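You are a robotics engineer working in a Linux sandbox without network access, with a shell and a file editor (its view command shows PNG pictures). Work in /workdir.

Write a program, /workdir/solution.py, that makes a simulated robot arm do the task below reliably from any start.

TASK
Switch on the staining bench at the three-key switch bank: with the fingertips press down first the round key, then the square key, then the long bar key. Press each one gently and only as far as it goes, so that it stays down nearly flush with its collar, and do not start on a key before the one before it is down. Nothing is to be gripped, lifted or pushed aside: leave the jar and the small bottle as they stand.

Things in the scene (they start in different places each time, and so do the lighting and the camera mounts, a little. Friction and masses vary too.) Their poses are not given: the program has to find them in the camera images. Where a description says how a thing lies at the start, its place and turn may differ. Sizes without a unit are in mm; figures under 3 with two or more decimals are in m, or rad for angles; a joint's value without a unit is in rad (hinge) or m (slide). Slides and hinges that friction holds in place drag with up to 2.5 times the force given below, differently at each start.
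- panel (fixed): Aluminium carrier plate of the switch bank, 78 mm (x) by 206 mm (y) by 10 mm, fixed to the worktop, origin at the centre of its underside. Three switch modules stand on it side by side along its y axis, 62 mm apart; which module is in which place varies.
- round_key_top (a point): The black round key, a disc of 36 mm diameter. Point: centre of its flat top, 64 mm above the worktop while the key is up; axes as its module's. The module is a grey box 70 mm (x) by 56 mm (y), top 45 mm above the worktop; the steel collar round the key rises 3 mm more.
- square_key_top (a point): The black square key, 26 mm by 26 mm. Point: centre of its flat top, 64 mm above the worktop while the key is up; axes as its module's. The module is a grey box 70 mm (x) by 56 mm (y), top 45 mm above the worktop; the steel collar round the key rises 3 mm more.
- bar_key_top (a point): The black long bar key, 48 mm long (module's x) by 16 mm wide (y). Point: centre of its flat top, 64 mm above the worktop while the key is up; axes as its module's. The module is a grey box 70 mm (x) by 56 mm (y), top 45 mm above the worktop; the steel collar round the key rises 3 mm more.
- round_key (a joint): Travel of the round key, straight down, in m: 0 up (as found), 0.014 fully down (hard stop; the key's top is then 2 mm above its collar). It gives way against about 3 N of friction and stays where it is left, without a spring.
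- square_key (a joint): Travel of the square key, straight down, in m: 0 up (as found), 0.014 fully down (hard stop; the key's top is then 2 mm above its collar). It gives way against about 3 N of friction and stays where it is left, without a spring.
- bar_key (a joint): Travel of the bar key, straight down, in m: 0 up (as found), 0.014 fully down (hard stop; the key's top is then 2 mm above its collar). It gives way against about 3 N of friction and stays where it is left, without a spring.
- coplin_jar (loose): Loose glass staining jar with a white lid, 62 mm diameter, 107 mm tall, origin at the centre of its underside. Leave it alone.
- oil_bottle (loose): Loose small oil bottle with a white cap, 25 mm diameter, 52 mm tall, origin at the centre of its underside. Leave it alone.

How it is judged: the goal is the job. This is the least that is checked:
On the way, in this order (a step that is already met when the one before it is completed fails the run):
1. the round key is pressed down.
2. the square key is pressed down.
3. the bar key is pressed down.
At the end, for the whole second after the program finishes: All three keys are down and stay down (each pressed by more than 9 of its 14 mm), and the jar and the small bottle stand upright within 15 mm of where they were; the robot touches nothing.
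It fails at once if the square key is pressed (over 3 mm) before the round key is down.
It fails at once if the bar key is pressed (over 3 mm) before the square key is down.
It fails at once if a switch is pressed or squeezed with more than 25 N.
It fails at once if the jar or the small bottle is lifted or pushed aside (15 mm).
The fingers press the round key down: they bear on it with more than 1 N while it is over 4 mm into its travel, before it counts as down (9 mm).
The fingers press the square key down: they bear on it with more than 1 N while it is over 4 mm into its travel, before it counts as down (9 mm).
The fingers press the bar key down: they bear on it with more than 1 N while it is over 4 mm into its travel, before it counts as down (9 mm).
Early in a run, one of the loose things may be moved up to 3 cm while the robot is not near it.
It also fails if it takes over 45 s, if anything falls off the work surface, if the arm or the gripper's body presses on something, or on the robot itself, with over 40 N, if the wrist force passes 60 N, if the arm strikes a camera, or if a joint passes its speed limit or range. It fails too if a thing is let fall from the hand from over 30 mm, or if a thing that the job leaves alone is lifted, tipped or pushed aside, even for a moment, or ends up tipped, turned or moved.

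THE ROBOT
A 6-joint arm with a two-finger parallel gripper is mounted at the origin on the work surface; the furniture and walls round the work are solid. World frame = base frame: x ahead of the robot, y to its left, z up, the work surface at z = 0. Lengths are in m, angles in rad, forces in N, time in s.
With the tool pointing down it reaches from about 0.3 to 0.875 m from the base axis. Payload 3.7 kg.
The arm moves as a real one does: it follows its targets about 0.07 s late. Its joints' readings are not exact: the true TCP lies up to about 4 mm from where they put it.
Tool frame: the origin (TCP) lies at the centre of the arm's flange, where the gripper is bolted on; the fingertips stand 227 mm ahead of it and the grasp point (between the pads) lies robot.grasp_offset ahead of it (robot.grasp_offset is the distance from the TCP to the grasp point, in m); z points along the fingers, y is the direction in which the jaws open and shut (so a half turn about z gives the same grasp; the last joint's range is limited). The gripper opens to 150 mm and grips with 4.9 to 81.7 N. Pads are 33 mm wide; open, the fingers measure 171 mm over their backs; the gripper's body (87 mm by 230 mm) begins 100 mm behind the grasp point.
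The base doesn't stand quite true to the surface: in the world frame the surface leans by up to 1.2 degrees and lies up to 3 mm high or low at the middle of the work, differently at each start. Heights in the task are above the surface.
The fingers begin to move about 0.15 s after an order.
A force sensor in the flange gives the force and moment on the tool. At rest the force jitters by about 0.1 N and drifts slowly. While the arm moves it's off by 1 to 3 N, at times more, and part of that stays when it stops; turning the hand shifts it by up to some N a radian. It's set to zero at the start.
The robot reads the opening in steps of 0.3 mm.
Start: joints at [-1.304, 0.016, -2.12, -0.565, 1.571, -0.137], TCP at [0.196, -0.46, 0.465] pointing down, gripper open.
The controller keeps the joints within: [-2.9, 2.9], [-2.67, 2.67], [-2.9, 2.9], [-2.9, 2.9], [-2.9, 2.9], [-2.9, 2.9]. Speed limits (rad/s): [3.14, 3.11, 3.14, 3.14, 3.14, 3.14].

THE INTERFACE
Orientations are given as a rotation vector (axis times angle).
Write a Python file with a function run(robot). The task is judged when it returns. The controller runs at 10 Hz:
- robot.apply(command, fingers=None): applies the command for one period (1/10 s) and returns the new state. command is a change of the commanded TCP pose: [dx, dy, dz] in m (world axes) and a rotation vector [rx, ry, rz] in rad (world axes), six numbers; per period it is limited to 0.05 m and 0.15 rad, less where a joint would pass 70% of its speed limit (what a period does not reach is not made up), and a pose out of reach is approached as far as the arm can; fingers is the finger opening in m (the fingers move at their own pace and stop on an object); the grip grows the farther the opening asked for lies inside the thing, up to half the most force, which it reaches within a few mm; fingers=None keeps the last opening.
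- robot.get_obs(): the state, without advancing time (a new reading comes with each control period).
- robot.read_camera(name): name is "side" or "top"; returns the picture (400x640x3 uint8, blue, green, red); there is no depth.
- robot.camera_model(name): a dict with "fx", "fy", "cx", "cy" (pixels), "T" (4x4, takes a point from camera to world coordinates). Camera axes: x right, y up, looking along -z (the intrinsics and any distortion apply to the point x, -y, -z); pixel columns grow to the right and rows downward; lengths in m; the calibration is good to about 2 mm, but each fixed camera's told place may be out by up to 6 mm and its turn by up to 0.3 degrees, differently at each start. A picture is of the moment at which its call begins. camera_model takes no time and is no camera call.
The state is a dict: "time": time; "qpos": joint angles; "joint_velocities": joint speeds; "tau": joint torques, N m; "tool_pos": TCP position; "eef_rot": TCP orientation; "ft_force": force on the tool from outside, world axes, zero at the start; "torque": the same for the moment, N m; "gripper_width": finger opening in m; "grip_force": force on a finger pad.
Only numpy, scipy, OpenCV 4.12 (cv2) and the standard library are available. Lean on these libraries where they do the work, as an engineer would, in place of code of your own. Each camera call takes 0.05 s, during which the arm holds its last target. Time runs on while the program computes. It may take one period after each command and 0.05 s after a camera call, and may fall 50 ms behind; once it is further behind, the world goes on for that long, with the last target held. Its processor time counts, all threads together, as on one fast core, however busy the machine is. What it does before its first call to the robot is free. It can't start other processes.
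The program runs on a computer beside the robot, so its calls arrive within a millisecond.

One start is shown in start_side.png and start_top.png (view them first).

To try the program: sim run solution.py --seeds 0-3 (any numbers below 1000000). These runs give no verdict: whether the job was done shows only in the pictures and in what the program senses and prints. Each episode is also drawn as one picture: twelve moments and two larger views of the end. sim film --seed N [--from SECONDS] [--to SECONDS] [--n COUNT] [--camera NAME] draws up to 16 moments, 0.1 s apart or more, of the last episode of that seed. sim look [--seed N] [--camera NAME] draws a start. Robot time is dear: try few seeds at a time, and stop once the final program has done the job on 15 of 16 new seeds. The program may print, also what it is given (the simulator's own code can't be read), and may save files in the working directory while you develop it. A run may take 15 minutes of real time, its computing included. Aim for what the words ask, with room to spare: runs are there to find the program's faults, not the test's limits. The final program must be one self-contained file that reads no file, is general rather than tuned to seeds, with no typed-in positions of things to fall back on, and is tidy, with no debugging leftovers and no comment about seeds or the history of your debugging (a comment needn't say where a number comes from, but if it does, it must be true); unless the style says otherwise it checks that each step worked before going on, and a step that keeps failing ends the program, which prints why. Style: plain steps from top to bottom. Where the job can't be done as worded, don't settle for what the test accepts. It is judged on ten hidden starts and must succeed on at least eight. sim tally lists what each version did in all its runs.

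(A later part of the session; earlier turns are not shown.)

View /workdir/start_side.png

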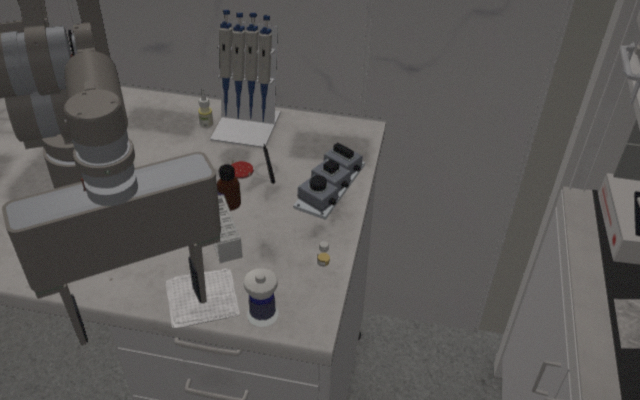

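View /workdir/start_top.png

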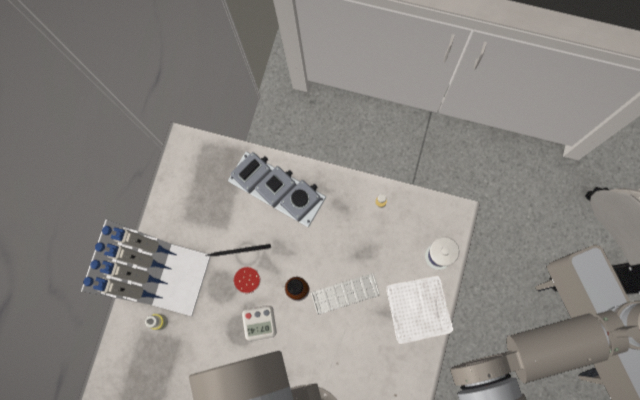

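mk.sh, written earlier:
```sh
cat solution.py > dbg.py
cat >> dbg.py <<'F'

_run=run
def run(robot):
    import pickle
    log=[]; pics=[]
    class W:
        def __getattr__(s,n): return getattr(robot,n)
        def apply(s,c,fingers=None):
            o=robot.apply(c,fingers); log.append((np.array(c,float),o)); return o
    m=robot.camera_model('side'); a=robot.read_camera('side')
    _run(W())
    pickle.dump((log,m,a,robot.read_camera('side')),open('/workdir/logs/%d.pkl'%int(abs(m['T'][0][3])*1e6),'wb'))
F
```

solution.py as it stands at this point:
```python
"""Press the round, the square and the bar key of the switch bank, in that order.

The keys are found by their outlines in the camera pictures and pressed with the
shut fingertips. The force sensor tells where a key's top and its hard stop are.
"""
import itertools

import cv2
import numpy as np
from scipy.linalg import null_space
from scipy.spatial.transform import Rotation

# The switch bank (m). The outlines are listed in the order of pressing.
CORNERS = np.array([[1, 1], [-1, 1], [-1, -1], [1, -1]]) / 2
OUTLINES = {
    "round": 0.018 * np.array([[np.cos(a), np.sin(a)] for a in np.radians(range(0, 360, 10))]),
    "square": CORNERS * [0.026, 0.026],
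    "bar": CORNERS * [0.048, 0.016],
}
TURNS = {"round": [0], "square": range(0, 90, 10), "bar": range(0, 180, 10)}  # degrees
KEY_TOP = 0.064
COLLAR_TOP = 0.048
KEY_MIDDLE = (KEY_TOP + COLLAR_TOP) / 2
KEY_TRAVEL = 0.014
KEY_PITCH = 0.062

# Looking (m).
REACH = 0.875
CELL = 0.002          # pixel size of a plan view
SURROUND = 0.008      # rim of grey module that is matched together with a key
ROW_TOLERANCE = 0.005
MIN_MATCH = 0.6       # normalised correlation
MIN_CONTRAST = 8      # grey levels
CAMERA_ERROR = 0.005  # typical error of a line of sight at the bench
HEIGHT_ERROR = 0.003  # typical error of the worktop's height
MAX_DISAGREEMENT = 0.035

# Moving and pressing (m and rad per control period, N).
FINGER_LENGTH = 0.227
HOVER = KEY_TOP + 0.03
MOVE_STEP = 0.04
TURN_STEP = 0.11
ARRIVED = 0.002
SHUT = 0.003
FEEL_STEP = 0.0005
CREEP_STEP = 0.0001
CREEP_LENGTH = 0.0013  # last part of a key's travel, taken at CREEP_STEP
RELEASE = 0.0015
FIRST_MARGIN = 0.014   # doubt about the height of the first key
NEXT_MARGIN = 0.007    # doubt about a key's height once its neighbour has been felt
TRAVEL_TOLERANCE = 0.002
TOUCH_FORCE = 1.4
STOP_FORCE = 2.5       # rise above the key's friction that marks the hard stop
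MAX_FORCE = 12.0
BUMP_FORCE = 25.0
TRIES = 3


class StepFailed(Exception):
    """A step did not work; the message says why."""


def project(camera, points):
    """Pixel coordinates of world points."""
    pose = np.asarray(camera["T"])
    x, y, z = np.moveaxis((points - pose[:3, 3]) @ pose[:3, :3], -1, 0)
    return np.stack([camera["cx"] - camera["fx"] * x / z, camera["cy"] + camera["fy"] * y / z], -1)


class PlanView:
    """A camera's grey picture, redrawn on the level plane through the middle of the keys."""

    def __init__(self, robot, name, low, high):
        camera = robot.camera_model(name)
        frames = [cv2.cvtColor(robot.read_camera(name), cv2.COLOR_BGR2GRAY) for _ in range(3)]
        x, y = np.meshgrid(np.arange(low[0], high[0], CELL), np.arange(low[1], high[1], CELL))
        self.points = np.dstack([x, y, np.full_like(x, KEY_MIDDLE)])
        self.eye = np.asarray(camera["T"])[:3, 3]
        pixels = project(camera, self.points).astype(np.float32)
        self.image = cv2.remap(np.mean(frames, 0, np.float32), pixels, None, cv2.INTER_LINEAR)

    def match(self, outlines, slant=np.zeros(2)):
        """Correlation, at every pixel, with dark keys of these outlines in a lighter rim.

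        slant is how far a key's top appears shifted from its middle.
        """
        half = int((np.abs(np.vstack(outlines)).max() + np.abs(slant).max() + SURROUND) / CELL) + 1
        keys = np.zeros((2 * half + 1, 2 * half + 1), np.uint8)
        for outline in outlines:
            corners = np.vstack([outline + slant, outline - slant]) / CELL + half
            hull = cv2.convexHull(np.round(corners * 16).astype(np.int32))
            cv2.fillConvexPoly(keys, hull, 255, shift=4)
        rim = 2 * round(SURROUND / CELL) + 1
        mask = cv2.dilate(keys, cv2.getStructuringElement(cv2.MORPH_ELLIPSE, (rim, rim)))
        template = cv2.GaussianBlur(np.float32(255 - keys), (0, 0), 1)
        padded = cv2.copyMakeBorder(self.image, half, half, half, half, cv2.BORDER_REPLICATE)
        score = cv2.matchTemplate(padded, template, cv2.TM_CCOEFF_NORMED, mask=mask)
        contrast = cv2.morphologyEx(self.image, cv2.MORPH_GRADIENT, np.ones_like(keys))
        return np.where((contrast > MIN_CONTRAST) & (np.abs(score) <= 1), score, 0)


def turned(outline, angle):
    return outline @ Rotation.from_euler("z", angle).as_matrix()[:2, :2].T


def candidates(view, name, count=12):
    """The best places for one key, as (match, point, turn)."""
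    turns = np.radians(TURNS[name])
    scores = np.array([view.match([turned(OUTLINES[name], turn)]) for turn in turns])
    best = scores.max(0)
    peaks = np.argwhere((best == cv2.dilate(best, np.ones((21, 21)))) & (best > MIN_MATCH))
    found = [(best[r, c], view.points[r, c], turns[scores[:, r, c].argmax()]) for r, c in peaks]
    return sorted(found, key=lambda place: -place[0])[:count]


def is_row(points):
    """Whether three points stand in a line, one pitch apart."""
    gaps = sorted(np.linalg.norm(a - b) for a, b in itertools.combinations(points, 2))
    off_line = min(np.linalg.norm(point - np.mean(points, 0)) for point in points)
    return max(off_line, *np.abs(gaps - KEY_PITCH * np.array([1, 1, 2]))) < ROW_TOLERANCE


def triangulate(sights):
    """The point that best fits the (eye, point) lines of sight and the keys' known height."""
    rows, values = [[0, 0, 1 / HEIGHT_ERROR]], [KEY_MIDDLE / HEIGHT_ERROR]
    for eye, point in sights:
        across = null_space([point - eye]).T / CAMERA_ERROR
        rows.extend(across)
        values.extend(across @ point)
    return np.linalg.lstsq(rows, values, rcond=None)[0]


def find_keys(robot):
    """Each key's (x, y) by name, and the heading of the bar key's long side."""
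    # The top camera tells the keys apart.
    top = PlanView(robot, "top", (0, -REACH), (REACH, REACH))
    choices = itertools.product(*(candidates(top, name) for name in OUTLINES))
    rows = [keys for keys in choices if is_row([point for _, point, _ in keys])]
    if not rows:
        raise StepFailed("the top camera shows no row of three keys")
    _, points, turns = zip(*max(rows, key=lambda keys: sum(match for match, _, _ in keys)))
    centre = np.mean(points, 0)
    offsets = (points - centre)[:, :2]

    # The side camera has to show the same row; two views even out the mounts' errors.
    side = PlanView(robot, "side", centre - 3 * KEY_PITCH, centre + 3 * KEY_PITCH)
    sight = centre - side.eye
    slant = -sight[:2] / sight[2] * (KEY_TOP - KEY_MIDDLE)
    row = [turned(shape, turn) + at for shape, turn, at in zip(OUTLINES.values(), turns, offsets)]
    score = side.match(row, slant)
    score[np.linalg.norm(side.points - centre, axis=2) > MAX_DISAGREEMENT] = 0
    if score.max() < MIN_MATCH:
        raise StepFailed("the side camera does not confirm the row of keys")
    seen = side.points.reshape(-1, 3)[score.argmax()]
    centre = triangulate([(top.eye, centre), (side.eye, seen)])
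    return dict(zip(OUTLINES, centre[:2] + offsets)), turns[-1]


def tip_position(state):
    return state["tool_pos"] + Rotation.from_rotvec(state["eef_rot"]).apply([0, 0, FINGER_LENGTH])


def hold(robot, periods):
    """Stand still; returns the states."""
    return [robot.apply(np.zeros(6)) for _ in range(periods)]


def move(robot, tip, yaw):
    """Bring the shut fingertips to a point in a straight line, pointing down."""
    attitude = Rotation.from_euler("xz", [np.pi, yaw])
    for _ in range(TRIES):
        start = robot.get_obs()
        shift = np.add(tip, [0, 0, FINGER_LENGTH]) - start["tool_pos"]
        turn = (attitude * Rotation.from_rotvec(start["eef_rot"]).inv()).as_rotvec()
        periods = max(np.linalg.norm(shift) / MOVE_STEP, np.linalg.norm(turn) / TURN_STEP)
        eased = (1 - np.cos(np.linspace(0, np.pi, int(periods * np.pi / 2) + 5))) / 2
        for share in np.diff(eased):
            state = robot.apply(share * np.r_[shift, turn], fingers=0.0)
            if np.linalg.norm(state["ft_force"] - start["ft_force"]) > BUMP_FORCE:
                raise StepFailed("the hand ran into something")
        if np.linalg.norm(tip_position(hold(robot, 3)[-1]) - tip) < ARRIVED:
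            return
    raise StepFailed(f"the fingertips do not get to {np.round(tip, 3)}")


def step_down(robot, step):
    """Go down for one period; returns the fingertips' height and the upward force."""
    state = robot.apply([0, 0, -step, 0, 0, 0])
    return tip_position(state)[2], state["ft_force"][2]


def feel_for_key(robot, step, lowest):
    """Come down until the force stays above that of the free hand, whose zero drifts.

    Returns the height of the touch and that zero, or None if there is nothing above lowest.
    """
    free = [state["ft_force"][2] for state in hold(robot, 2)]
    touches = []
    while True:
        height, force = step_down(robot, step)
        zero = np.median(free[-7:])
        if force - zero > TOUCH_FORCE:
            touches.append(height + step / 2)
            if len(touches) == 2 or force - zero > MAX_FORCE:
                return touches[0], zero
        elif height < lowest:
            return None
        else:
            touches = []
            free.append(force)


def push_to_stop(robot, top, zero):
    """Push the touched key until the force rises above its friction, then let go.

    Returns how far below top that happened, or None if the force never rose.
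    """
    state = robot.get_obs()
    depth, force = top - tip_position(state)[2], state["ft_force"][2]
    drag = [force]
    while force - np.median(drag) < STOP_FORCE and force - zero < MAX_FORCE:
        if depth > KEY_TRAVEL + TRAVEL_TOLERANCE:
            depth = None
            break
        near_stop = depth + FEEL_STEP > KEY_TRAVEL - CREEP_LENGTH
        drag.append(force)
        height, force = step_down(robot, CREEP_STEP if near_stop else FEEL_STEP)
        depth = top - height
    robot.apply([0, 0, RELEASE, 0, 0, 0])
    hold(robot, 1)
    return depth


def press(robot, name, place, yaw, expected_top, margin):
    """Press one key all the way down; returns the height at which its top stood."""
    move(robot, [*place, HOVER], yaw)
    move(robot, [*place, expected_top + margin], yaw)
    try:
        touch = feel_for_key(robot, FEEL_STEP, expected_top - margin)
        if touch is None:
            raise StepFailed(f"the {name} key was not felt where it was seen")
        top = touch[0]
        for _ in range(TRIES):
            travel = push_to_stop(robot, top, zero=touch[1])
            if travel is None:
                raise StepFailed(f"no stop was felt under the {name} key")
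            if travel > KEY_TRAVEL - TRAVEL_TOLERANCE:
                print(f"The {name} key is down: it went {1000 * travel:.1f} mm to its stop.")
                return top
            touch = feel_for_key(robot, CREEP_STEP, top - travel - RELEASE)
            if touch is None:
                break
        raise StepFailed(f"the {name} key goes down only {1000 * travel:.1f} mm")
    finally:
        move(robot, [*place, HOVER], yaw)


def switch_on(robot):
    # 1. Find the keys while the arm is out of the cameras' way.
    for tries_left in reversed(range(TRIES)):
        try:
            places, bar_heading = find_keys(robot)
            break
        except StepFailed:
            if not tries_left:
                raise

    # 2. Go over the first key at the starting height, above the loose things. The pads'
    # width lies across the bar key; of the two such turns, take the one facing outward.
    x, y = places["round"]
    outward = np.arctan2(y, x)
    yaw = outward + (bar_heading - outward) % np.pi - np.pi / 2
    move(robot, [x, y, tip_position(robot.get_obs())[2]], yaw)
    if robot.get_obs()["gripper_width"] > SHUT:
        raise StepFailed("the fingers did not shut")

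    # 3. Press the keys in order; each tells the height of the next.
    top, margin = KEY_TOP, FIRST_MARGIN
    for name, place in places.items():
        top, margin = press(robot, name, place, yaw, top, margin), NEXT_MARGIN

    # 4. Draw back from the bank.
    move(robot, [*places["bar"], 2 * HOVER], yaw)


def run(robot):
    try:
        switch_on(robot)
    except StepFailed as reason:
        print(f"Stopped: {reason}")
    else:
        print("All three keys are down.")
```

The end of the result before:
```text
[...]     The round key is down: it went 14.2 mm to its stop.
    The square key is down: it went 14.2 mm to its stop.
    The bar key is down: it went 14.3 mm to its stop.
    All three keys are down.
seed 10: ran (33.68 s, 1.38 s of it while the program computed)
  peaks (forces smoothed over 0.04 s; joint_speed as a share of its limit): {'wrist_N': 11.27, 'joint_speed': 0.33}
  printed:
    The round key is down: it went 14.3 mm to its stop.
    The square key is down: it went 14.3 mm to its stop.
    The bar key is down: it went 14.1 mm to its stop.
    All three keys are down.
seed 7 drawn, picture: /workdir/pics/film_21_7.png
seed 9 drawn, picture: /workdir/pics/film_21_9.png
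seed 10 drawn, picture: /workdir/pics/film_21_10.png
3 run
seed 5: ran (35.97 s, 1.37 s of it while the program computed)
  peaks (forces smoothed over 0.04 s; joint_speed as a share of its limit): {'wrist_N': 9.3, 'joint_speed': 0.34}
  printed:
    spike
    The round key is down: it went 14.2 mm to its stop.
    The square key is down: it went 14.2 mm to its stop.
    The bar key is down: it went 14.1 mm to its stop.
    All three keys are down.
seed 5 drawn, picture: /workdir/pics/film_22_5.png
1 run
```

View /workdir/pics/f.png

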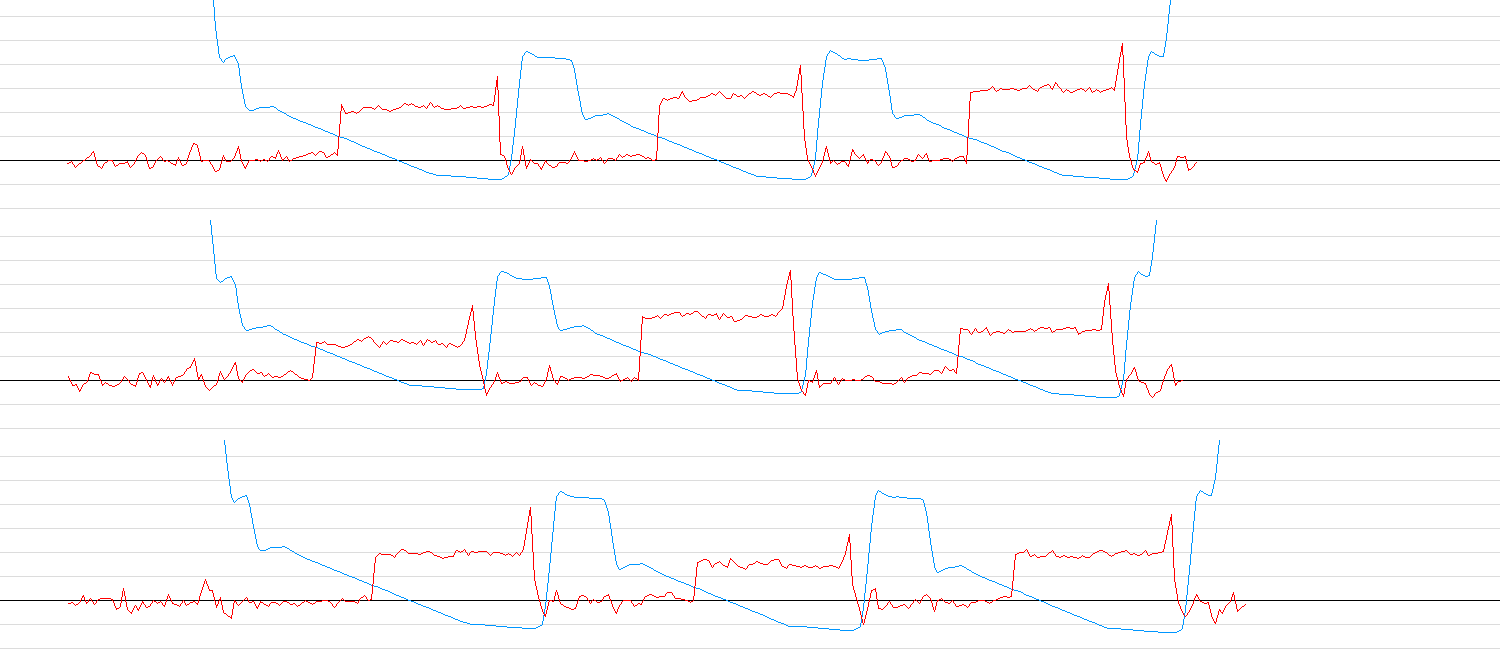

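```bash
cd /workdir; python3 - <<'E'
s=open('solution.py').read()
s=s.replace("MAX_DISAGREEMENT = 0.035","MAX_DISAGREEMENT = 0.035  # between the two cameras")
s=s.replace("# Moving and pressing (m and rad per control period, N).","# Moving and pressing (m, rad, N; steps are per control period).")
s=s.replace("RELEASE = 0.0015","RELEASE = 0.0015       # lift that takes the load off a key")
s=s.replace("SHUT = 0.003","SHUT = 0.003           # widest opening that counts as shut")
s=s.replace("ARRIVED = 0.002","ARRIVED = 0.002        # distance from a goal that counts as there")
open('solution.py','w').write(s)
E
cat solution.py; sim run solution.py --seeds 100-107
```

```text
"""Press the round, the square and the bar key of the switch bank, in that order.

The keys are found by their outlines in the camera pictures and pressed with the
shut fingertips. The force sensor tells where a key's top and its hard stop are.
"""
import itertools

import cv2
import numpy as np
from scipy.linalg import null_space
from scipy.spatial.transform import Rotation

# The switch bank (m). The outlines are listed in the order of pressing.
CORNERS = np.array([[1, 1], [-1, 1], [-1, -1], [1, -1]]) / 2
OUTLINES = {
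    "round": 0.018 * np.array([[np.cos(a), np.sin(a)] for a in np.radians(range(0, 360, 10))]),
    "square": CORNERS * [0.026, 0.026],
    "bar": CORNERS * [0.048, 0.016],
}
TURNS = {"round": [0], "square": range(0, 90, 10), "bar": range(0, 180, 10)}  # degrees
KEY_TOP = 0.064
COLLAR_TOP = 0.048
KEY_MIDDLE = (KEY_TOP + COLLAR_TOP) / 2
KEY_TRAVEL = 0.014
KEY_PITCH = 0.062

# Looking (m).
REACH = 0.875
CELL = 0.002          # pixel size of a plan view
SURROUND = 0.008      # rim of grey module that is matched together with a key
ROW_TOLERANCE = 0.005
MIN_MATCH = 0.6       # normalised correlation
MIN_CONTRAST = 8      # grey levels
CAMERA_ERROR = 0.005  # typical error of a line of sight at the bench
HEIGHT_ERROR = 0.003  # typical error of the worktop's height
MAX_DISAGREEMENT = 0.035  # between the two cameras

# Moving and pressing (m, rad, N; steps are per control period).
FINGER_LENGTH = 0.227
HOVER = KEY_TOP + 0.03
MOVE_STEP = 0.04
TURN_STEP = 0.11
ARRIVED = 0.002        # distance from a goal that counts as there
SHUT = 0.003           # widest opening that counts as shut
FEEL_STEP = 0.0005
CREEP_STEP = 0.0001
CREEP_LENGTH = 0.0013  # last part of a key's travel, taken at CREEP_STEP
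RELEASE = 0.0015       # lift that takes the load off a key
FIRST_MARGIN = 0.014   # doubt about the height of the first key
NEXT_MARGIN = 0.007    # doubt about a key's height once its neighbour has been felt
TRAVEL_TOLERANCE = 0.002
TOUCH_FORCE = 1.4
STOP_FORCE = 2.5       # rise above the key's friction that marks the hard stop
MAX_FORCE = 12.0
BUMP_FORCE = 25.0
TRIES = 3


class StepFailed(Exception):
    """A step did not work; the message says why."""


def project(camera, points):
    """Pixel coordinates of world points."""
    pose = np.asarray(camera["T"])
    x, y, z = np.moveaxis((points - pose[:3, 3]) @ pose[:3, :3], -1, 0)
    return np.stack([camera["cx"] - camera["fx"] * x / z, camera["cy"] + camera["fy"] * y / z], -1)


class PlanView:
    """A camera's grey picture, redrawn on the level plane through the middle of the keys."""

    def __init__(self, robot, name, low, high):
        camera = robot.camera_model(name)
        frames = [cv2.cvtColor(robot.read_camera(name), cv2.COLOR_BGR2GRAY) for _ in range(3)]
        x, y = np.meshgrid(np.arange(low[0], high[0], CELL), np.arange(low[1], high[1], CELL))
        self.points = np.dstack([x, y, np.full_like(x, KEY_MIDDLE)])
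        self.eye = np.asarray(camera["T"])[:3, 3]
        pixels = project(camera, self.points).astype(np.float32)
        self.image = cv2.remap(np.mean(frames, 0, np.float32), pixels, None, cv2.INTER_LINEAR)

    def match(self, outlines, slant=np.zeros(2)):
        """Correlation, at every pixel, with dark keys of these outlines in a lighter rim.

        slant is how far a key's top appears shifted from its middle.
        """
        half = int((np.abs(np.vstack(outlines)).max() + np.abs(slant).max() + SURROUND) / CELL) + 1
        keys = np.zeros((2 * half + 1, 2 * half + 1), np.uint8)
        for outline in outlines:
            corners = np.vstack([outline + slant, outline - slant]) / CELL + half
            hull = cv2.convexHull(np.round(corners * 16).astype(np.int32))
            cv2.fillConvexPoly(keys, hull, 255, shift=4)
        rim = 2 * round(SURROUND / CELL) + 1
        mask = cv2.dilate(keys, cv2.getStructuringElement(cv2.MORPH_ELLIPSE, (rim, rim)))
        template = cv2.GaussianBlur(np.float32(255 - keys), (0, 0), 1)
        padded = cv2.copyMakeBorder(self.image, half, half, half, half, cv2.BORDER_REPLICATE)
        score = cv2.matchTemplate(padded, template, cv2.TM_CCOEFF_NORMED, mask=mask)
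        contrast = cv2.morphologyEx(self.image, cv2.MORPH_GRADIENT, np.ones_like(keys))
        return np.where((contrast > MIN_CONTRAST) & (np.abs(score) <= 1), score, 0)


def turned(outline, angle):
    return outline @ Rotation.from_euler("z", angle).as_matrix()[:2, :2].T


def candidates(view, name, count=12):
    """The best places for one key, as (match, point, turn)."""
    turns = np.radians(TURNS[name])
    scores = np.array([view.match([turned(OUTLINES[name], turn)]) for turn in turns])
    best = scores.max(0)
    peaks = np.argwhere((best == cv2.dilate(best, np.ones((21, 21)))) & (best > MIN_MATCH))
    found = [(best[r, c], view.points[r, c], turns[scores[:, r, c].argmax()]) for r, c in peaks]
    return sorted(found, key=lambda place: -place[0])[:count]


def is_row(points):
    """Whether three points stand in a line, one pitch apart."""
    gaps = sorted(np.linalg.norm(a - b) for a, b in itertools.combinations(points, 2))
    off_line = min(np.linalg.norm(point - np.mean(points, 0)) for point in points)
    return max(off_line, *np.abs(gaps - KEY_PITCH * np.array([1, 1, 2]))) < ROW_TOLERANCE


def triangulate(sights):
    """The point that best fits the (eye, point) lines of sight and the keys' known height."""
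    rows, values = [[0, 0, 1 / HEIGHT_ERROR]], [KEY_MIDDLE / HEIGHT_ERROR]
    for eye, point in sights:
        across = null_space([point - eye]).T / CAMERA_ERROR
        rows.extend(across)
        values.extend(across @ point)
    return np.linalg.lstsq(rows, values, rcond=None)[0]


def find_keys(robot):
    """Each key's (x, y) by name, and the heading of the bar key's long side."""
    # The top camera tells the keys apart.
    top = PlanView(robot, "top", (0, -REACH), (REACH, REACH))
    choices = itertools.product(*(candidates(top, name) for name in OUTLINES))
    rows = [keys for keys in choices if is_row([point for _, point, _ in keys])]
    if not rows:
        raise StepFailed("the top camera shows no row of three keys")
    _, points, turns = zip(*max(rows, key=lambda keys: sum(match for match, _, _ in keys)))
    centre = np.mean(points, 0)
    offsets = (points - centre)[:, :2]

    # The side camera has to show the same row; two views even out the mounts' errors.
    side = PlanView(robot, "side", centre - 3 * KEY_PITCH, centre + 3 * KEY_PITCH)
    sight = centre - side.eye
    slant = -sight[:2] / sight[2] * (KEY_TOP - KEY_MIDDLE)
    row = [turned(shape, turn) + at for shape, turn, at in zip(OUTLINES.values(), turns, offsets)]
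    score = side.match(row, slant)
    score[np.linalg.norm(side.points - centre, axis=2) > MAX_DISAGREEMENT] = 0
    if score.max() < MIN_MATCH:
        raise StepFailed("the side camera does not confirm the row of keys")
    seen = side.points.reshape(-1, 3)[score.argmax()]
    centre = triangulate([(top.eye, centre), (side.eye, seen)])
    return dict(zip(OUTLINES, centre[:2] + offsets)), turns[-1]


def tip_position(state):
    return state["tool_pos"] + Rotation.from_rotvec(state["eef_rot"]).apply([0, 0, FINGER_LENGTH])


def hold(robot, periods):
    """Stand still; returns the states."""
    return [robot.apply(np.zeros(6)) for _ in range(periods)]


def move(robot, tip, yaw):
    """Bring the shut fingertips to a point in a straight line, pointing down."""
    attitude = Rotation.from_euler("xz", [np.pi, yaw])
    for _ in range(TRIES):
        start = robot.get_obs()
        shift = np.add(tip, [0, 0, FINGER_LENGTH]) - start["tool_pos"]
        turn = (attitude * Rotation.from_rotvec(start["eef_rot"]).inv()).as_rotvec()
        periods = max(np.linalg.norm(shift) / MOVE_STEP, np.linalg.norm(turn) / TURN_STEP)
        eased = (1 - np.cos(np.linspace(0, np.pi, int(periods * np.pi / 2) + 5))) / 2
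        for share in np.diff(eased):
            state = robot.apply(share * np.r_[shift, turn], fingers=0.0)
            if np.linalg.norm(state["ft_force"] - start["ft_force"]) > BUMP_FORCE:
                raise StepFailed("the hand ran into something")
        if np.linalg.norm(tip_position(hold(robot, 3)[-1]) - tip) < ARRIVED:
            return
    raise StepFailed(f"the fingertips do not get to {np.round(tip, 3)}")


def step_down(robot, step):
    """Go down for one period; returns the fingertips' height and the upward force."""
    state = robot.apply([0, 0, -step, 0, 0, 0])
    return tip_position(state)[2], state["ft_force"][2]


def feel_for_key(robot, step, lowest):
    """Come down until the force stays above that of the free hand, whose zero drifts.

    Returns the height of the touch and that zero, or None if there is nothing above lowest.
    """
    free = [state["ft_force"][2] for state in hold(robot, 2)]
    touches = []
    while True:
        height, force = step_down(robot, step)
        zero = np.median(free[-7:])
        if force - zero > TOUCH_FORCE:
            touches.append(height + step / 2)
            if len(touches) == 2 or force - zero > MAX_FORCE:
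                return touches[0], zero
        elif height < lowest:
            return None
        else:
            touches = []
            free.append(force)


def push_to_stop(robot, top, zero):
    """Push the touched key until the force rises above its friction, then let go.

    Returns how far below top that happened, or None if the force never rose.
    """
    state = robot.get_obs()
    depth, force = top - tip_position(state)[2], state["ft_force"][2]
    drag = [force]
    while force - np.median(drag) < STOP_FORCE and force - zero < MAX_FORCE:
        if depth > KEY_TRAVEL + TRAVEL_TOLERANCE:
            depth = None
            break
        near_stop = depth + FEEL_STEP > KEY_TRAVEL - CREEP_LENGTH
        drag.append(force)
        height, force = step_down(robot, CREEP_STEP if near_stop else FEEL_STEP)
        depth = top - height
    robot.apply([0, 0, RELEASE, 0, 0, 0])
    hold(robot, 1)
    return depth


def press(robot, name, place, yaw, expected_top, margin):
    """Press one key all the way down; returns the height at which its top stood."""
    move(robot, [*place, HOVER], yaw)
    move(robot, [*place, expected_top + margin], yaw)
    try:
        touch = feel_for_key(robot, FEEL_STEP, expected_top - margin)
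        if touch is None:
            raise StepFailed(f"the {name} key was not felt where it was seen")
        top = touch[0]
        for _ in range(TRIES):
            travel = push_to_stop(robot, top, zero=touch[1])
            if travel is None:
                raise StepFailed(f"no stop was felt under the {name} key")
            if travel > KEY_TRAVEL - TRAVEL_TOLERANCE:
                print(f"The {name} key is down: it went {1000 * travel:.1f} mm to its stop.")
                return top
            touch = feel_for_key(robot, CREEP_STEP, top - travel - RELEASE)
            if touch is None:
                break
        raise StepFailed(f"the {name} key goes down only {1000 * travel:.1f} mm")
    finally:
        move(robot, [*place, HOVER], yaw)


def switch_on(robot):
    # 1. Find the keys while the arm is out of the cameras' way.
    for tries_left in reversed(range(TRIES)):
        try:
            places, bar_heading = find_keys(robot)
            break
        except StepFailed:
            if not tries_left:
                raise

    # 2. Go over the first key at the starting height, above the loose things. The pads'
    # width lies across the bar key; of the two such turns, take the one facing outward.
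    x, y = places["round"]
    outward = np.arctan2(y, x)
    yaw = outward + (bar_heading - outward) % np.pi - np.pi / 2
    move(robot, [x, y, tip_position(robot.get_obs())[2]], yaw)
    if robot.get_obs()["gripper_width"] > SHUT:
        raise StepFailed("the fingers did not shut")

    # 3. Press the keys in order; each tells the height of the next.
    top, margin = KEY_TOP, FIRST_MARGIN
    for name, place in places.items():
        top, margin = press(robot, name, place, yaw, top, margin), NEXT_MARGIN

    # 4. Draw back from the bank.
    move(robot, [*places["bar"], 2 * HOVER], yaw)


def run(robot):
    try:
        switch_on(robot)
    except StepFailed as reason:
        print(f"Stopped: {reason}")
    else:
        print("All three keys are down.")
seed 100: ran (34.15 s, 1.45 s of it while the program computed)
  peaks (forces smoothed over 0.04 s; joint_speed as a share of its limit): {'wrist_N': 10.75, 'joint_speed': 0.34}
  printed:
    The round key is down: it went 14.0 mm to its stop.
    The square key is down: it went 14.2 mm to its stop.
    The bar key is down: it went 14.2 mm to its stop.
    All three keys are down.
seed 101: ran (34.32 s, 1.42 s of it while the program computed)
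  peaks (forces smoothed over 0.04 s; joint_speed as a share of its limit): {'wrist_N': 6.56, 'joint_speed': 0.3}
  printed:
    The round key is down: it went 14.0 mm to its stop.
    The square key is down: it went 14.2 mm to its stop.
    The bar key is down: it went 14.1 mm to its stop.
    All three keys are down.
seed 102: ran (34.88 s, 1.48 s of it while the program computed)
  peaks (forces smoothed over 0.04 s; joint_speed as a share of its limit): {'wrist_N': 10.37, 'joint_speed': 0.34}
  printed:
    The round key is down: it went 14.2 mm to its stop.
    The square key is down: it went 14.1 mm to its stop.
    The bar key is down: it went 14.3 mm to its stop.
    All three keys are down.
seed 103: ran (34.61 s, 1.41 s of it while the program computed)
  peaks (forces smoothed over 0.04 s; joint_speed as a share of its limit): {'wrist_N': 11.76, 'joint_speed': 0.36}
  printed:
    The round key is down: it went 14.2 mm to its stop.
    The square key is down: it went 14.2 mm to its stop.
    The bar key is down: it went 14.1 mm to its stop.
    All three keys are down.
seed 104: ran (34.12 s, 1.32 s of it while the program computed)
  peaks (forces smoothed over 0.04 s; joint_speed as a share of its limit): {'wrist_N': 7.45, 'joint_speed': 0.3}
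  printed:
    The round key is down: it went 14.3 mm to its stop.
    The square key is down: it went 14.1 mm to its stop.
    The bar key is down: it went 14.0 mm to its stop.
    All three keys are down.
seed 105: ran (34.32 s, 1.42 s of it while the program computed)
  peaks (forces smoothed over 0.04 s; joint_speed as a share of its limit): {'wrist_N': 10.92, 'joint_speed': 0.3}
  printed:
    The round key is down: it went 14.2 mm to its stop.
    The square key is down: it went 14.3 mm to its stop.
    The bar key is down: it went 14.2 mm to its stop.
    All three keys are down.
seed 106: ran (34.81 s, 1.31 s of it while the program computed)
  peaks (forces smoothed over 0.04 s; joint_speed as a share of its limit): {'wrist_N': 8.48, 'joint_speed': 0.35}
  printed:
    The round key is down: it went 14.0 mm to its stop.
    The square key is down: it went 14.3 mm to its stop.
    The bar key is down: it went 14.4 mm to its stop.
    All three keys are down.
seed 107: ran (34.38 s, 1.38 s of it while the program computed)
  peaks (forces smoothed over 0.04 s; joint_speed as a share of its limit): {'wrist_N': 10.95, 'joint_speed': 0.39}
  printed:
    The round key is down: it went 14.2 mm to its stop.
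    The square key is down: it went 14.1 mm to its stop.
    The bar key is down: it went 14.1 mm to its stop.
    All three keys are down.
seed 100 drawn, picture: /workdir/pics/film_30_100.png
seed 101 drawn, picture: /workdir/pics/film_30_101.png
seed 102 drawn, picture: /workdir/pics/film_30_102.png
seed 103 drawn, picture: /workdir/pics/film_30_103.png
seed 104 drawn, picture: /workdir/pics/film_30_104.png
seed 105 drawn, picture: /workdir/pics/film_30_105.png
seed 106 drawn, picture: /workdir/pics/film_30_106.png
seed 107 drawn, picture: /workdir/pics/film_30_107.png
8 run
```

```bash
cd /workdir; sim run solution.py --seeds 108-115 | grep -v drawn; python3 - <<'E'
import cv2,glob,numpy as np
for k,rng in enumerate((range(100,108),range(108,116))):
    t=[]
    for s in rng:
        im=cv2.imread(glob.glob('pics/film_*_%d.png'%s)[0])
        a=cv2.resize(im[0:225,75:225],None,fx=2,fy=2,interpolation=cv2.INTER_CUBIC); b=im[675:1125,750:1050]
        c=np.clip(np.hstack([a,b])*1.3,0,255).astype(np.uint8); cv2.putText(c,str(s),(5,20),0,.7,(0,255,255),2); t.append(c[:,:])
    t+= [t[0]*0]
    cv2.imwrite('pics/m%d.png'%k,np.vstack([np.hstack(t[i:i+3]) for i in (0,3,6)]))
E
sim tally
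```

View /workdir/pics/m0.png

View /workdir/pics/m1.png

```text
seed 108: ran (33.42 s, 1.42 s of it while the program computed)
  peaks (forces smoothed over 0.04 s; joint_speed as a share of its limit): {'wrist_N': 8.31, 'joint_speed': 0.37}
  printed:
    The round key is down: it went 14.3 mm to its stop.
    The square key is down: it went 14.2 mm to its stop.
    The bar key is down: it went 14.3 mm to its stop.
    All three keys are down.
seed 109: ran (34.22 s, 1.42 s of it while the program computed)
  peaks (forces smoothed over 0.04 s; joint_speed as a share of its limit): {'wrist_N': 10.47, 'joint_speed': 0.37}
  printed:
    The round key is down: it went 14.2 mm to its stop.
    The square key is down: it went 14.2 mm to its stop.
    The bar key is down: it went 14.3 mm to its stop.
    All three keys are down.
seed 110: ran (33.92 s, 1.42 s of it while the program computed)
  peaks (forces smoothed over 0.04 s; joint_speed as a share of its limit): {'wrist_N': 8.84, 'joint_speed': 0.33}
  printed:
    The round key is down: it went 14.3 mm to its stop.
    The square key is down: it went 14.4 mm to its stop.
    The bar key is down: it went 14.1 mm to its stop.
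    All three keys are down.
seed 111: ran (33.39 s, 1.39 s of it while the program computed)
  peaks (forces smoothed over 0.04 s; joint_speed as a share of its limit): {'wrist_N': 11.1, 'joint_speed': 0.34}
  printed:
    The round key is down: it went 14.0 mm to its stop.
    The square key is down: it went 14.3 mm to its stop.
    The bar key is down: it went 14.2 mm to its stop.
    All three keys are down.
seed 112: ran (35.38 s, 1.38 s of it while the program computed)
  peaks (forces smoothed over 0.04 s; joint_speed as a share of its limit): {'wrist_N': 10.19, 'joint_speed': 0.33}
  printed:
    The round key is down: it went 14.2 mm to its stop.
    The square key is down: it went 14.3 mm to its stop.
    The bar key is down: it went 14.3 mm to its stop.
    All three keys are down.
seed 113: ran (33.59 s, 1.39 s of it while the program computed)
  peaks (forces smoothed over 0.04 s; joint_speed as a share of its limit): {'wrist_N': 10.04, 'joint_speed': 0.32}
  printed:
    The round key is down: it went 14.2 mm to its stop.
    The square key is down: it went 14.0 mm to its stop.
    The bar key is down: it went 14.0 mm to its stop.
    All three keys are down.
seed 114: ran (34.29 s, 1.39 s of it while the program computed)
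  peaks (forces smoothed over 0.04 s; joint_speed as a share of its limit): {'wrist_N': 8.48, 'joint_speed': 0.34}
  printed:
    The round key is down: it went 14.0 mm to its stop.
    The square key is down: it went 14.2 mm to its stop.
    The bar key is down: it went 14.0 mm to its stop.
    All three keys are down.
seed 115: ran (34.08 s, 1.38 s of it while the program computed)
  peaks (forces smoothed over 0.04 s; joint_speed as a share of its limit): {'wrist_N': 9.79, 'joint_speed': 0.3}
  printed:
    The round key is down: it went 14.3 mm to its stop.
    The square key is down: it went 14.0 mm to its stop.
    The bar key is down: it went 14.3 mm to its stop.
    All three keys are down.
8 run
version 1, probe.py: 2 runs, on seeds 0-1; peak wrist force 0 N, highest fall 0 mm, largest shift of a thing to be left alone 0 mm
version 2, probe.py: 12 runs, on seeds 0-11; peak wrist force 0 N, highest fall 0 mm, largest shift of a thing to be left alone 0 mm
version 3, probe2.py: 1 runs, on seeds 0; peak wrist force 28 N, highest fall 0 mm, largest shift of a thing to be left alone 0 mm
version 4, dbg.py: 3 runs, on seeds 1-3; peak wrist force 10 N, highest fall 0 mm, largest shift of a thing to be left alone 0 mm
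version 5, dbg.py: 3 runs, on seeds 7,9-10; peak wrist force 11 N, highest fall 0 mm, largest shift of a thing to be left alone 0 mm
version 6, inj.py: 1 runs, on seeds 5; peak wrist force 9 N, highest fall 0 mm, largest shift of a thing to be left alone 0 mm
version 7, solution.py as it stands: 16 runs, on seeds 100-115; peak wrist force 12 N, highest fall 0 mm, largest shift of a thing to be left alone 0 mm
```

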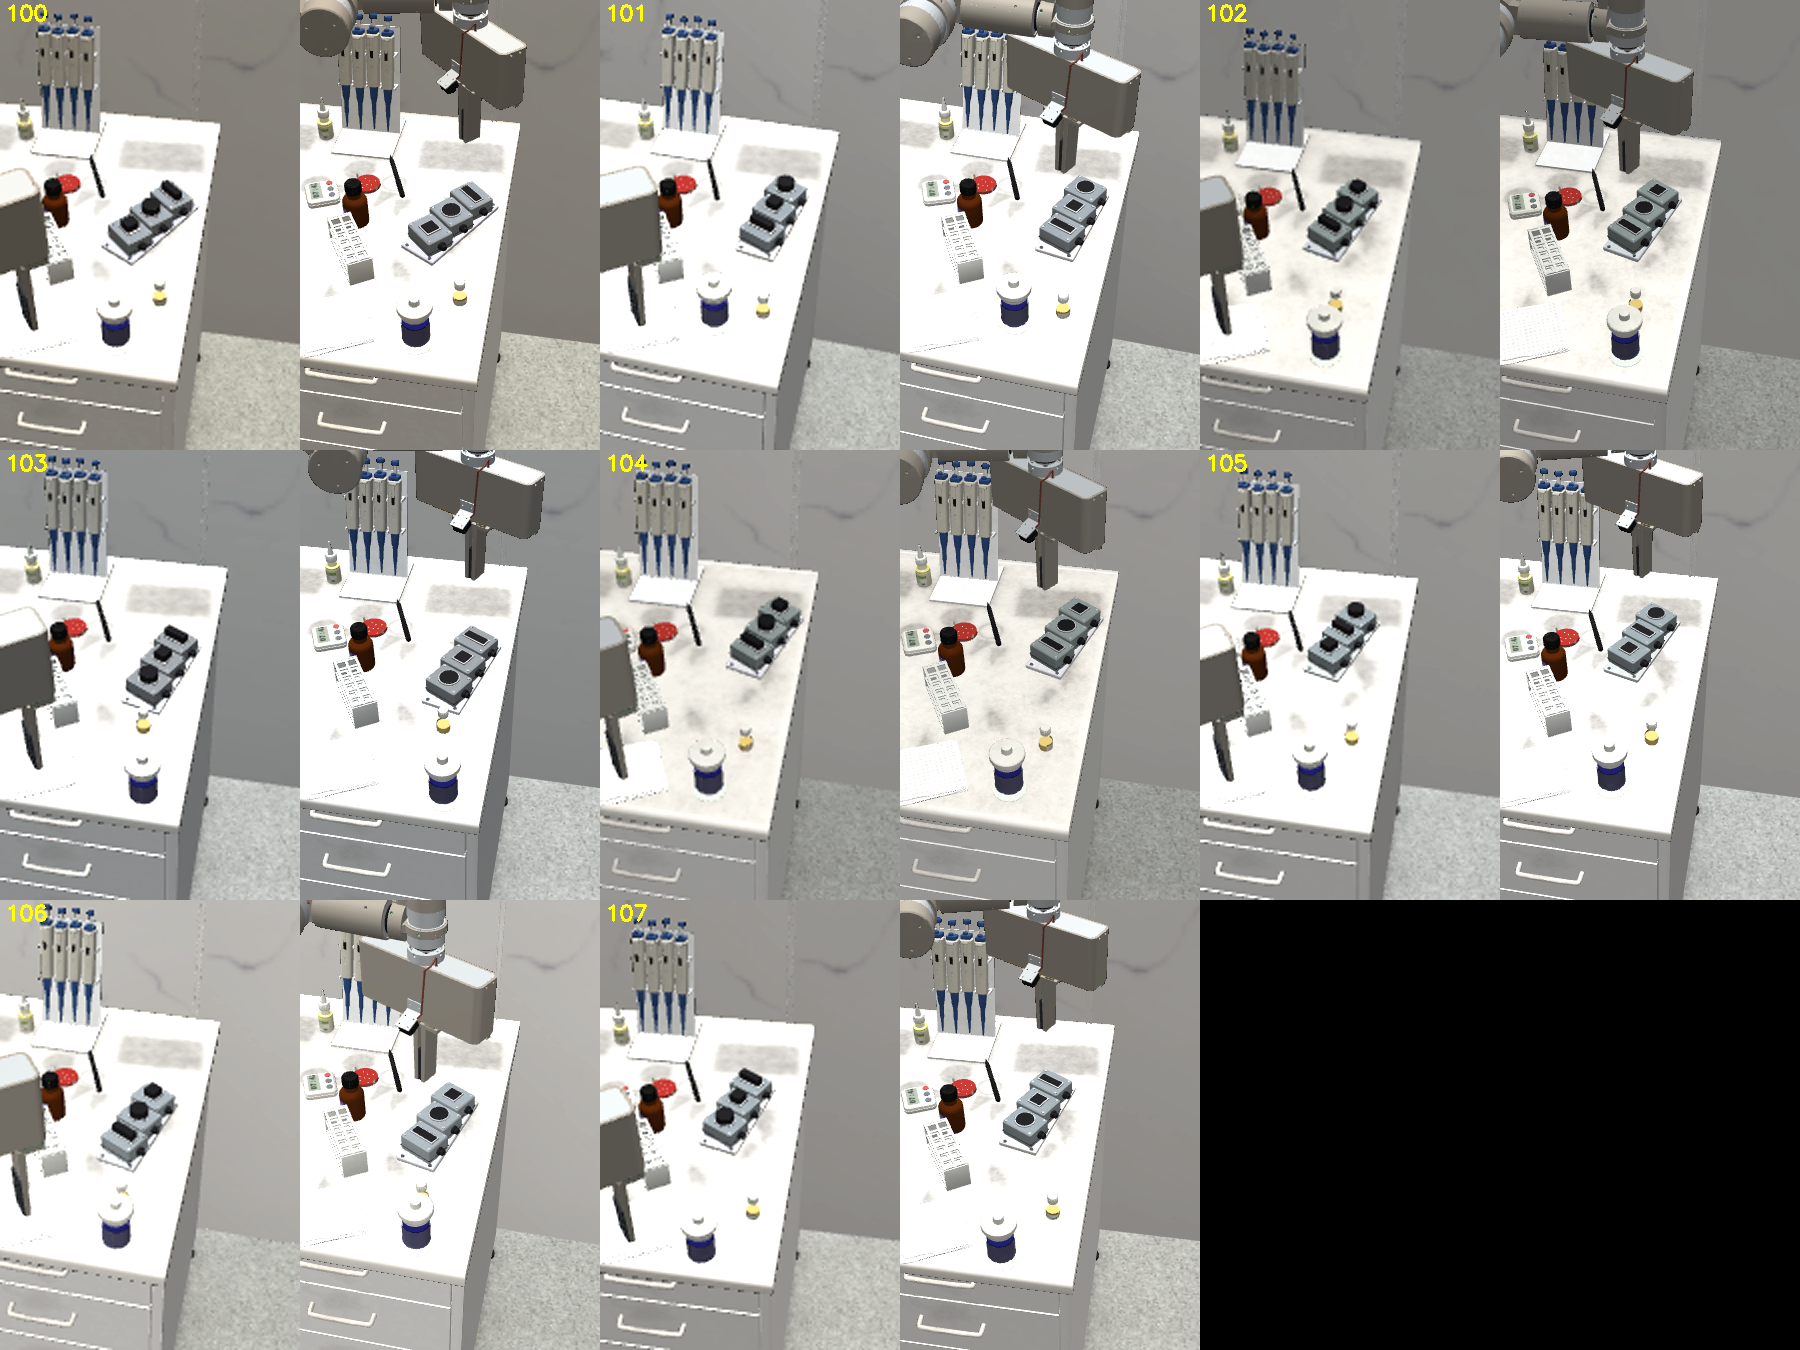

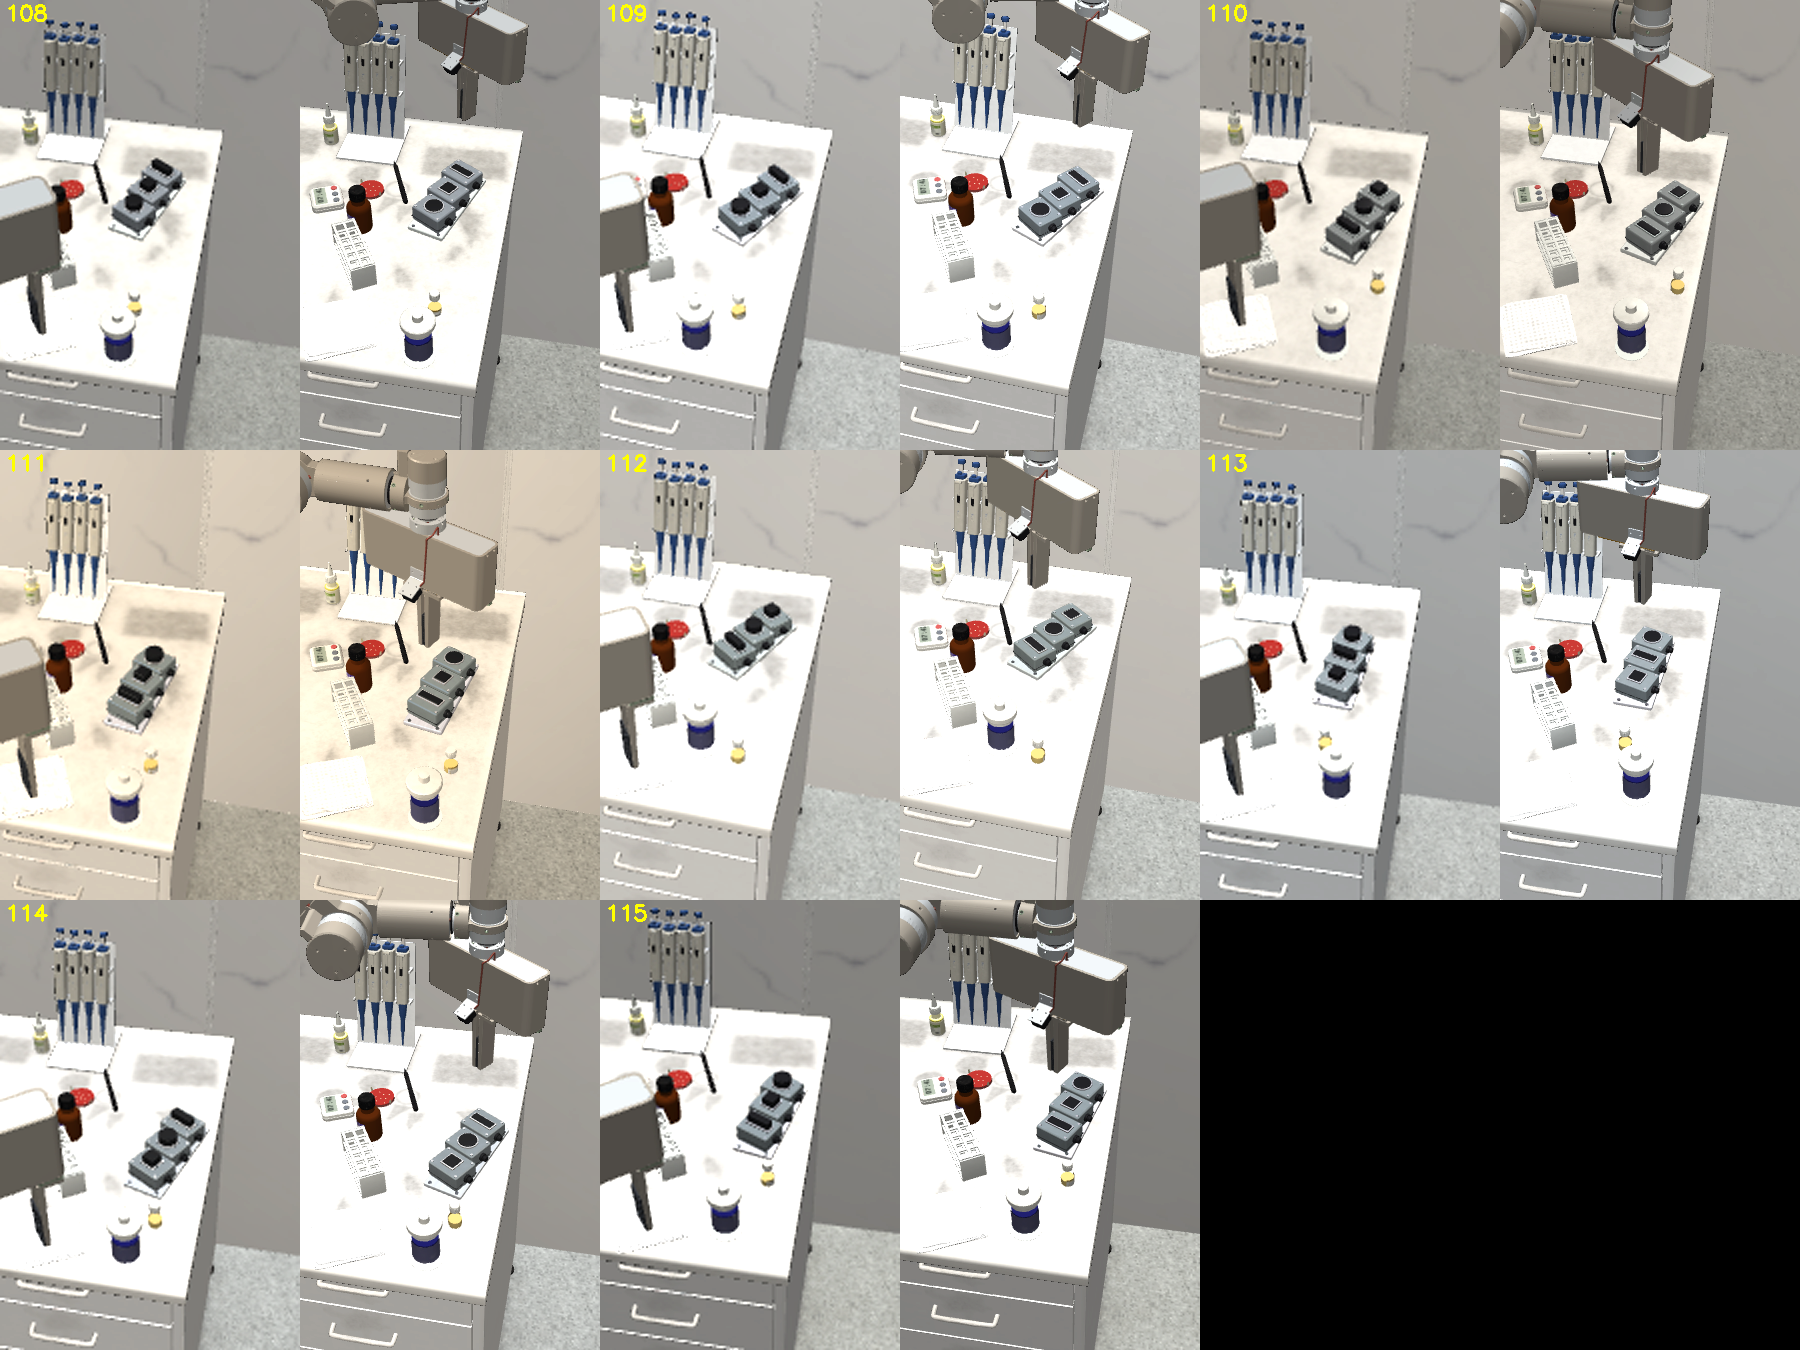

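```bash
cd /workdir; for s in $(seq 100 115); do sim film --seed $s --from 11 --to 20 --n 2 --camera side; done > films.txt; head -3 films.txt; python3 - <<'E'
import cv2,re,numpy as np
fs=re.findall(r'/workdir/\S+png',open('films.txt').read()); ims=[cv2.imread(f) for f in fs]; print(ims[0].shape)
t=[]
for im in ims:
    h,w=im.shape[:2]
    cells=[im[:,:w//2],im[:,w//2:]] if w>h*1.5 else [im[:h//2],im[h//2:]]
    H,W=cells[0].shape[:2]
    t.append(np.hstack([cv2.resize(c[int(.27*H):int(.62*H),int(.38*W):int(.66*W)],(230,260),interpolation=cv2.INTER_CUBIC) for c in cells]))
cv2.imwrite('pics/o.png',np.vstack([np.hstack(t[i:i+4]) for i in range(0,16,4)]))
E
```

View /workdir/pics/o.png

```text
picture: /workdir/pics/part_0_100.png
picture: /workdir/pics/part_1_101.png
picture: /workdir/pics/part_2_102.png
(450, 1200, 3)
```

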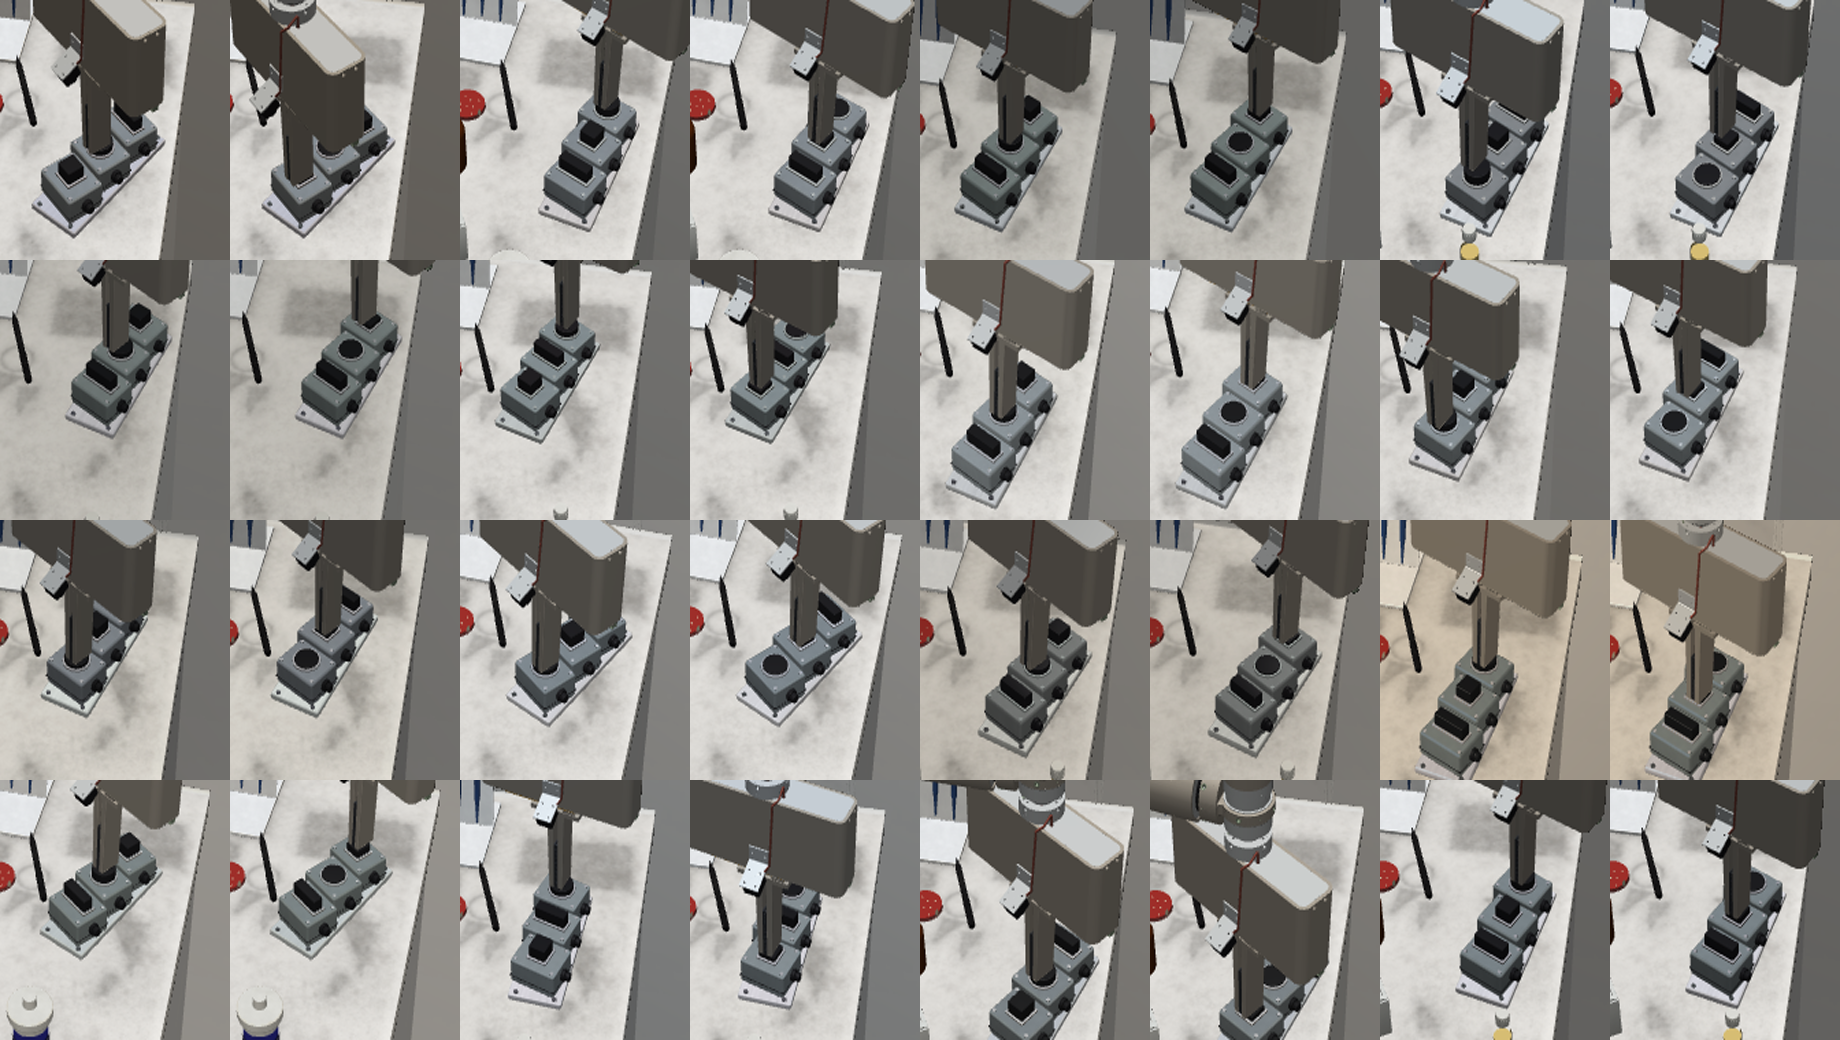

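```bash
cd /workdir; rm -rf data logs __pycache__ an.py dbg.py det.py inj.py mk.sh p2.pkl probe*.py t.py t2.py viz.py z.py z2.py films.txt; ls; sim tally | tail -1
```

```text
pics
solution.py
start_side.png
start_top.png
version 7, solution.py as it stands: 16 runs, on seeds 100-115; peak wrist force 12 N, highest fall 0 mm, largest shift of a thing to be left alone 0 mm
```

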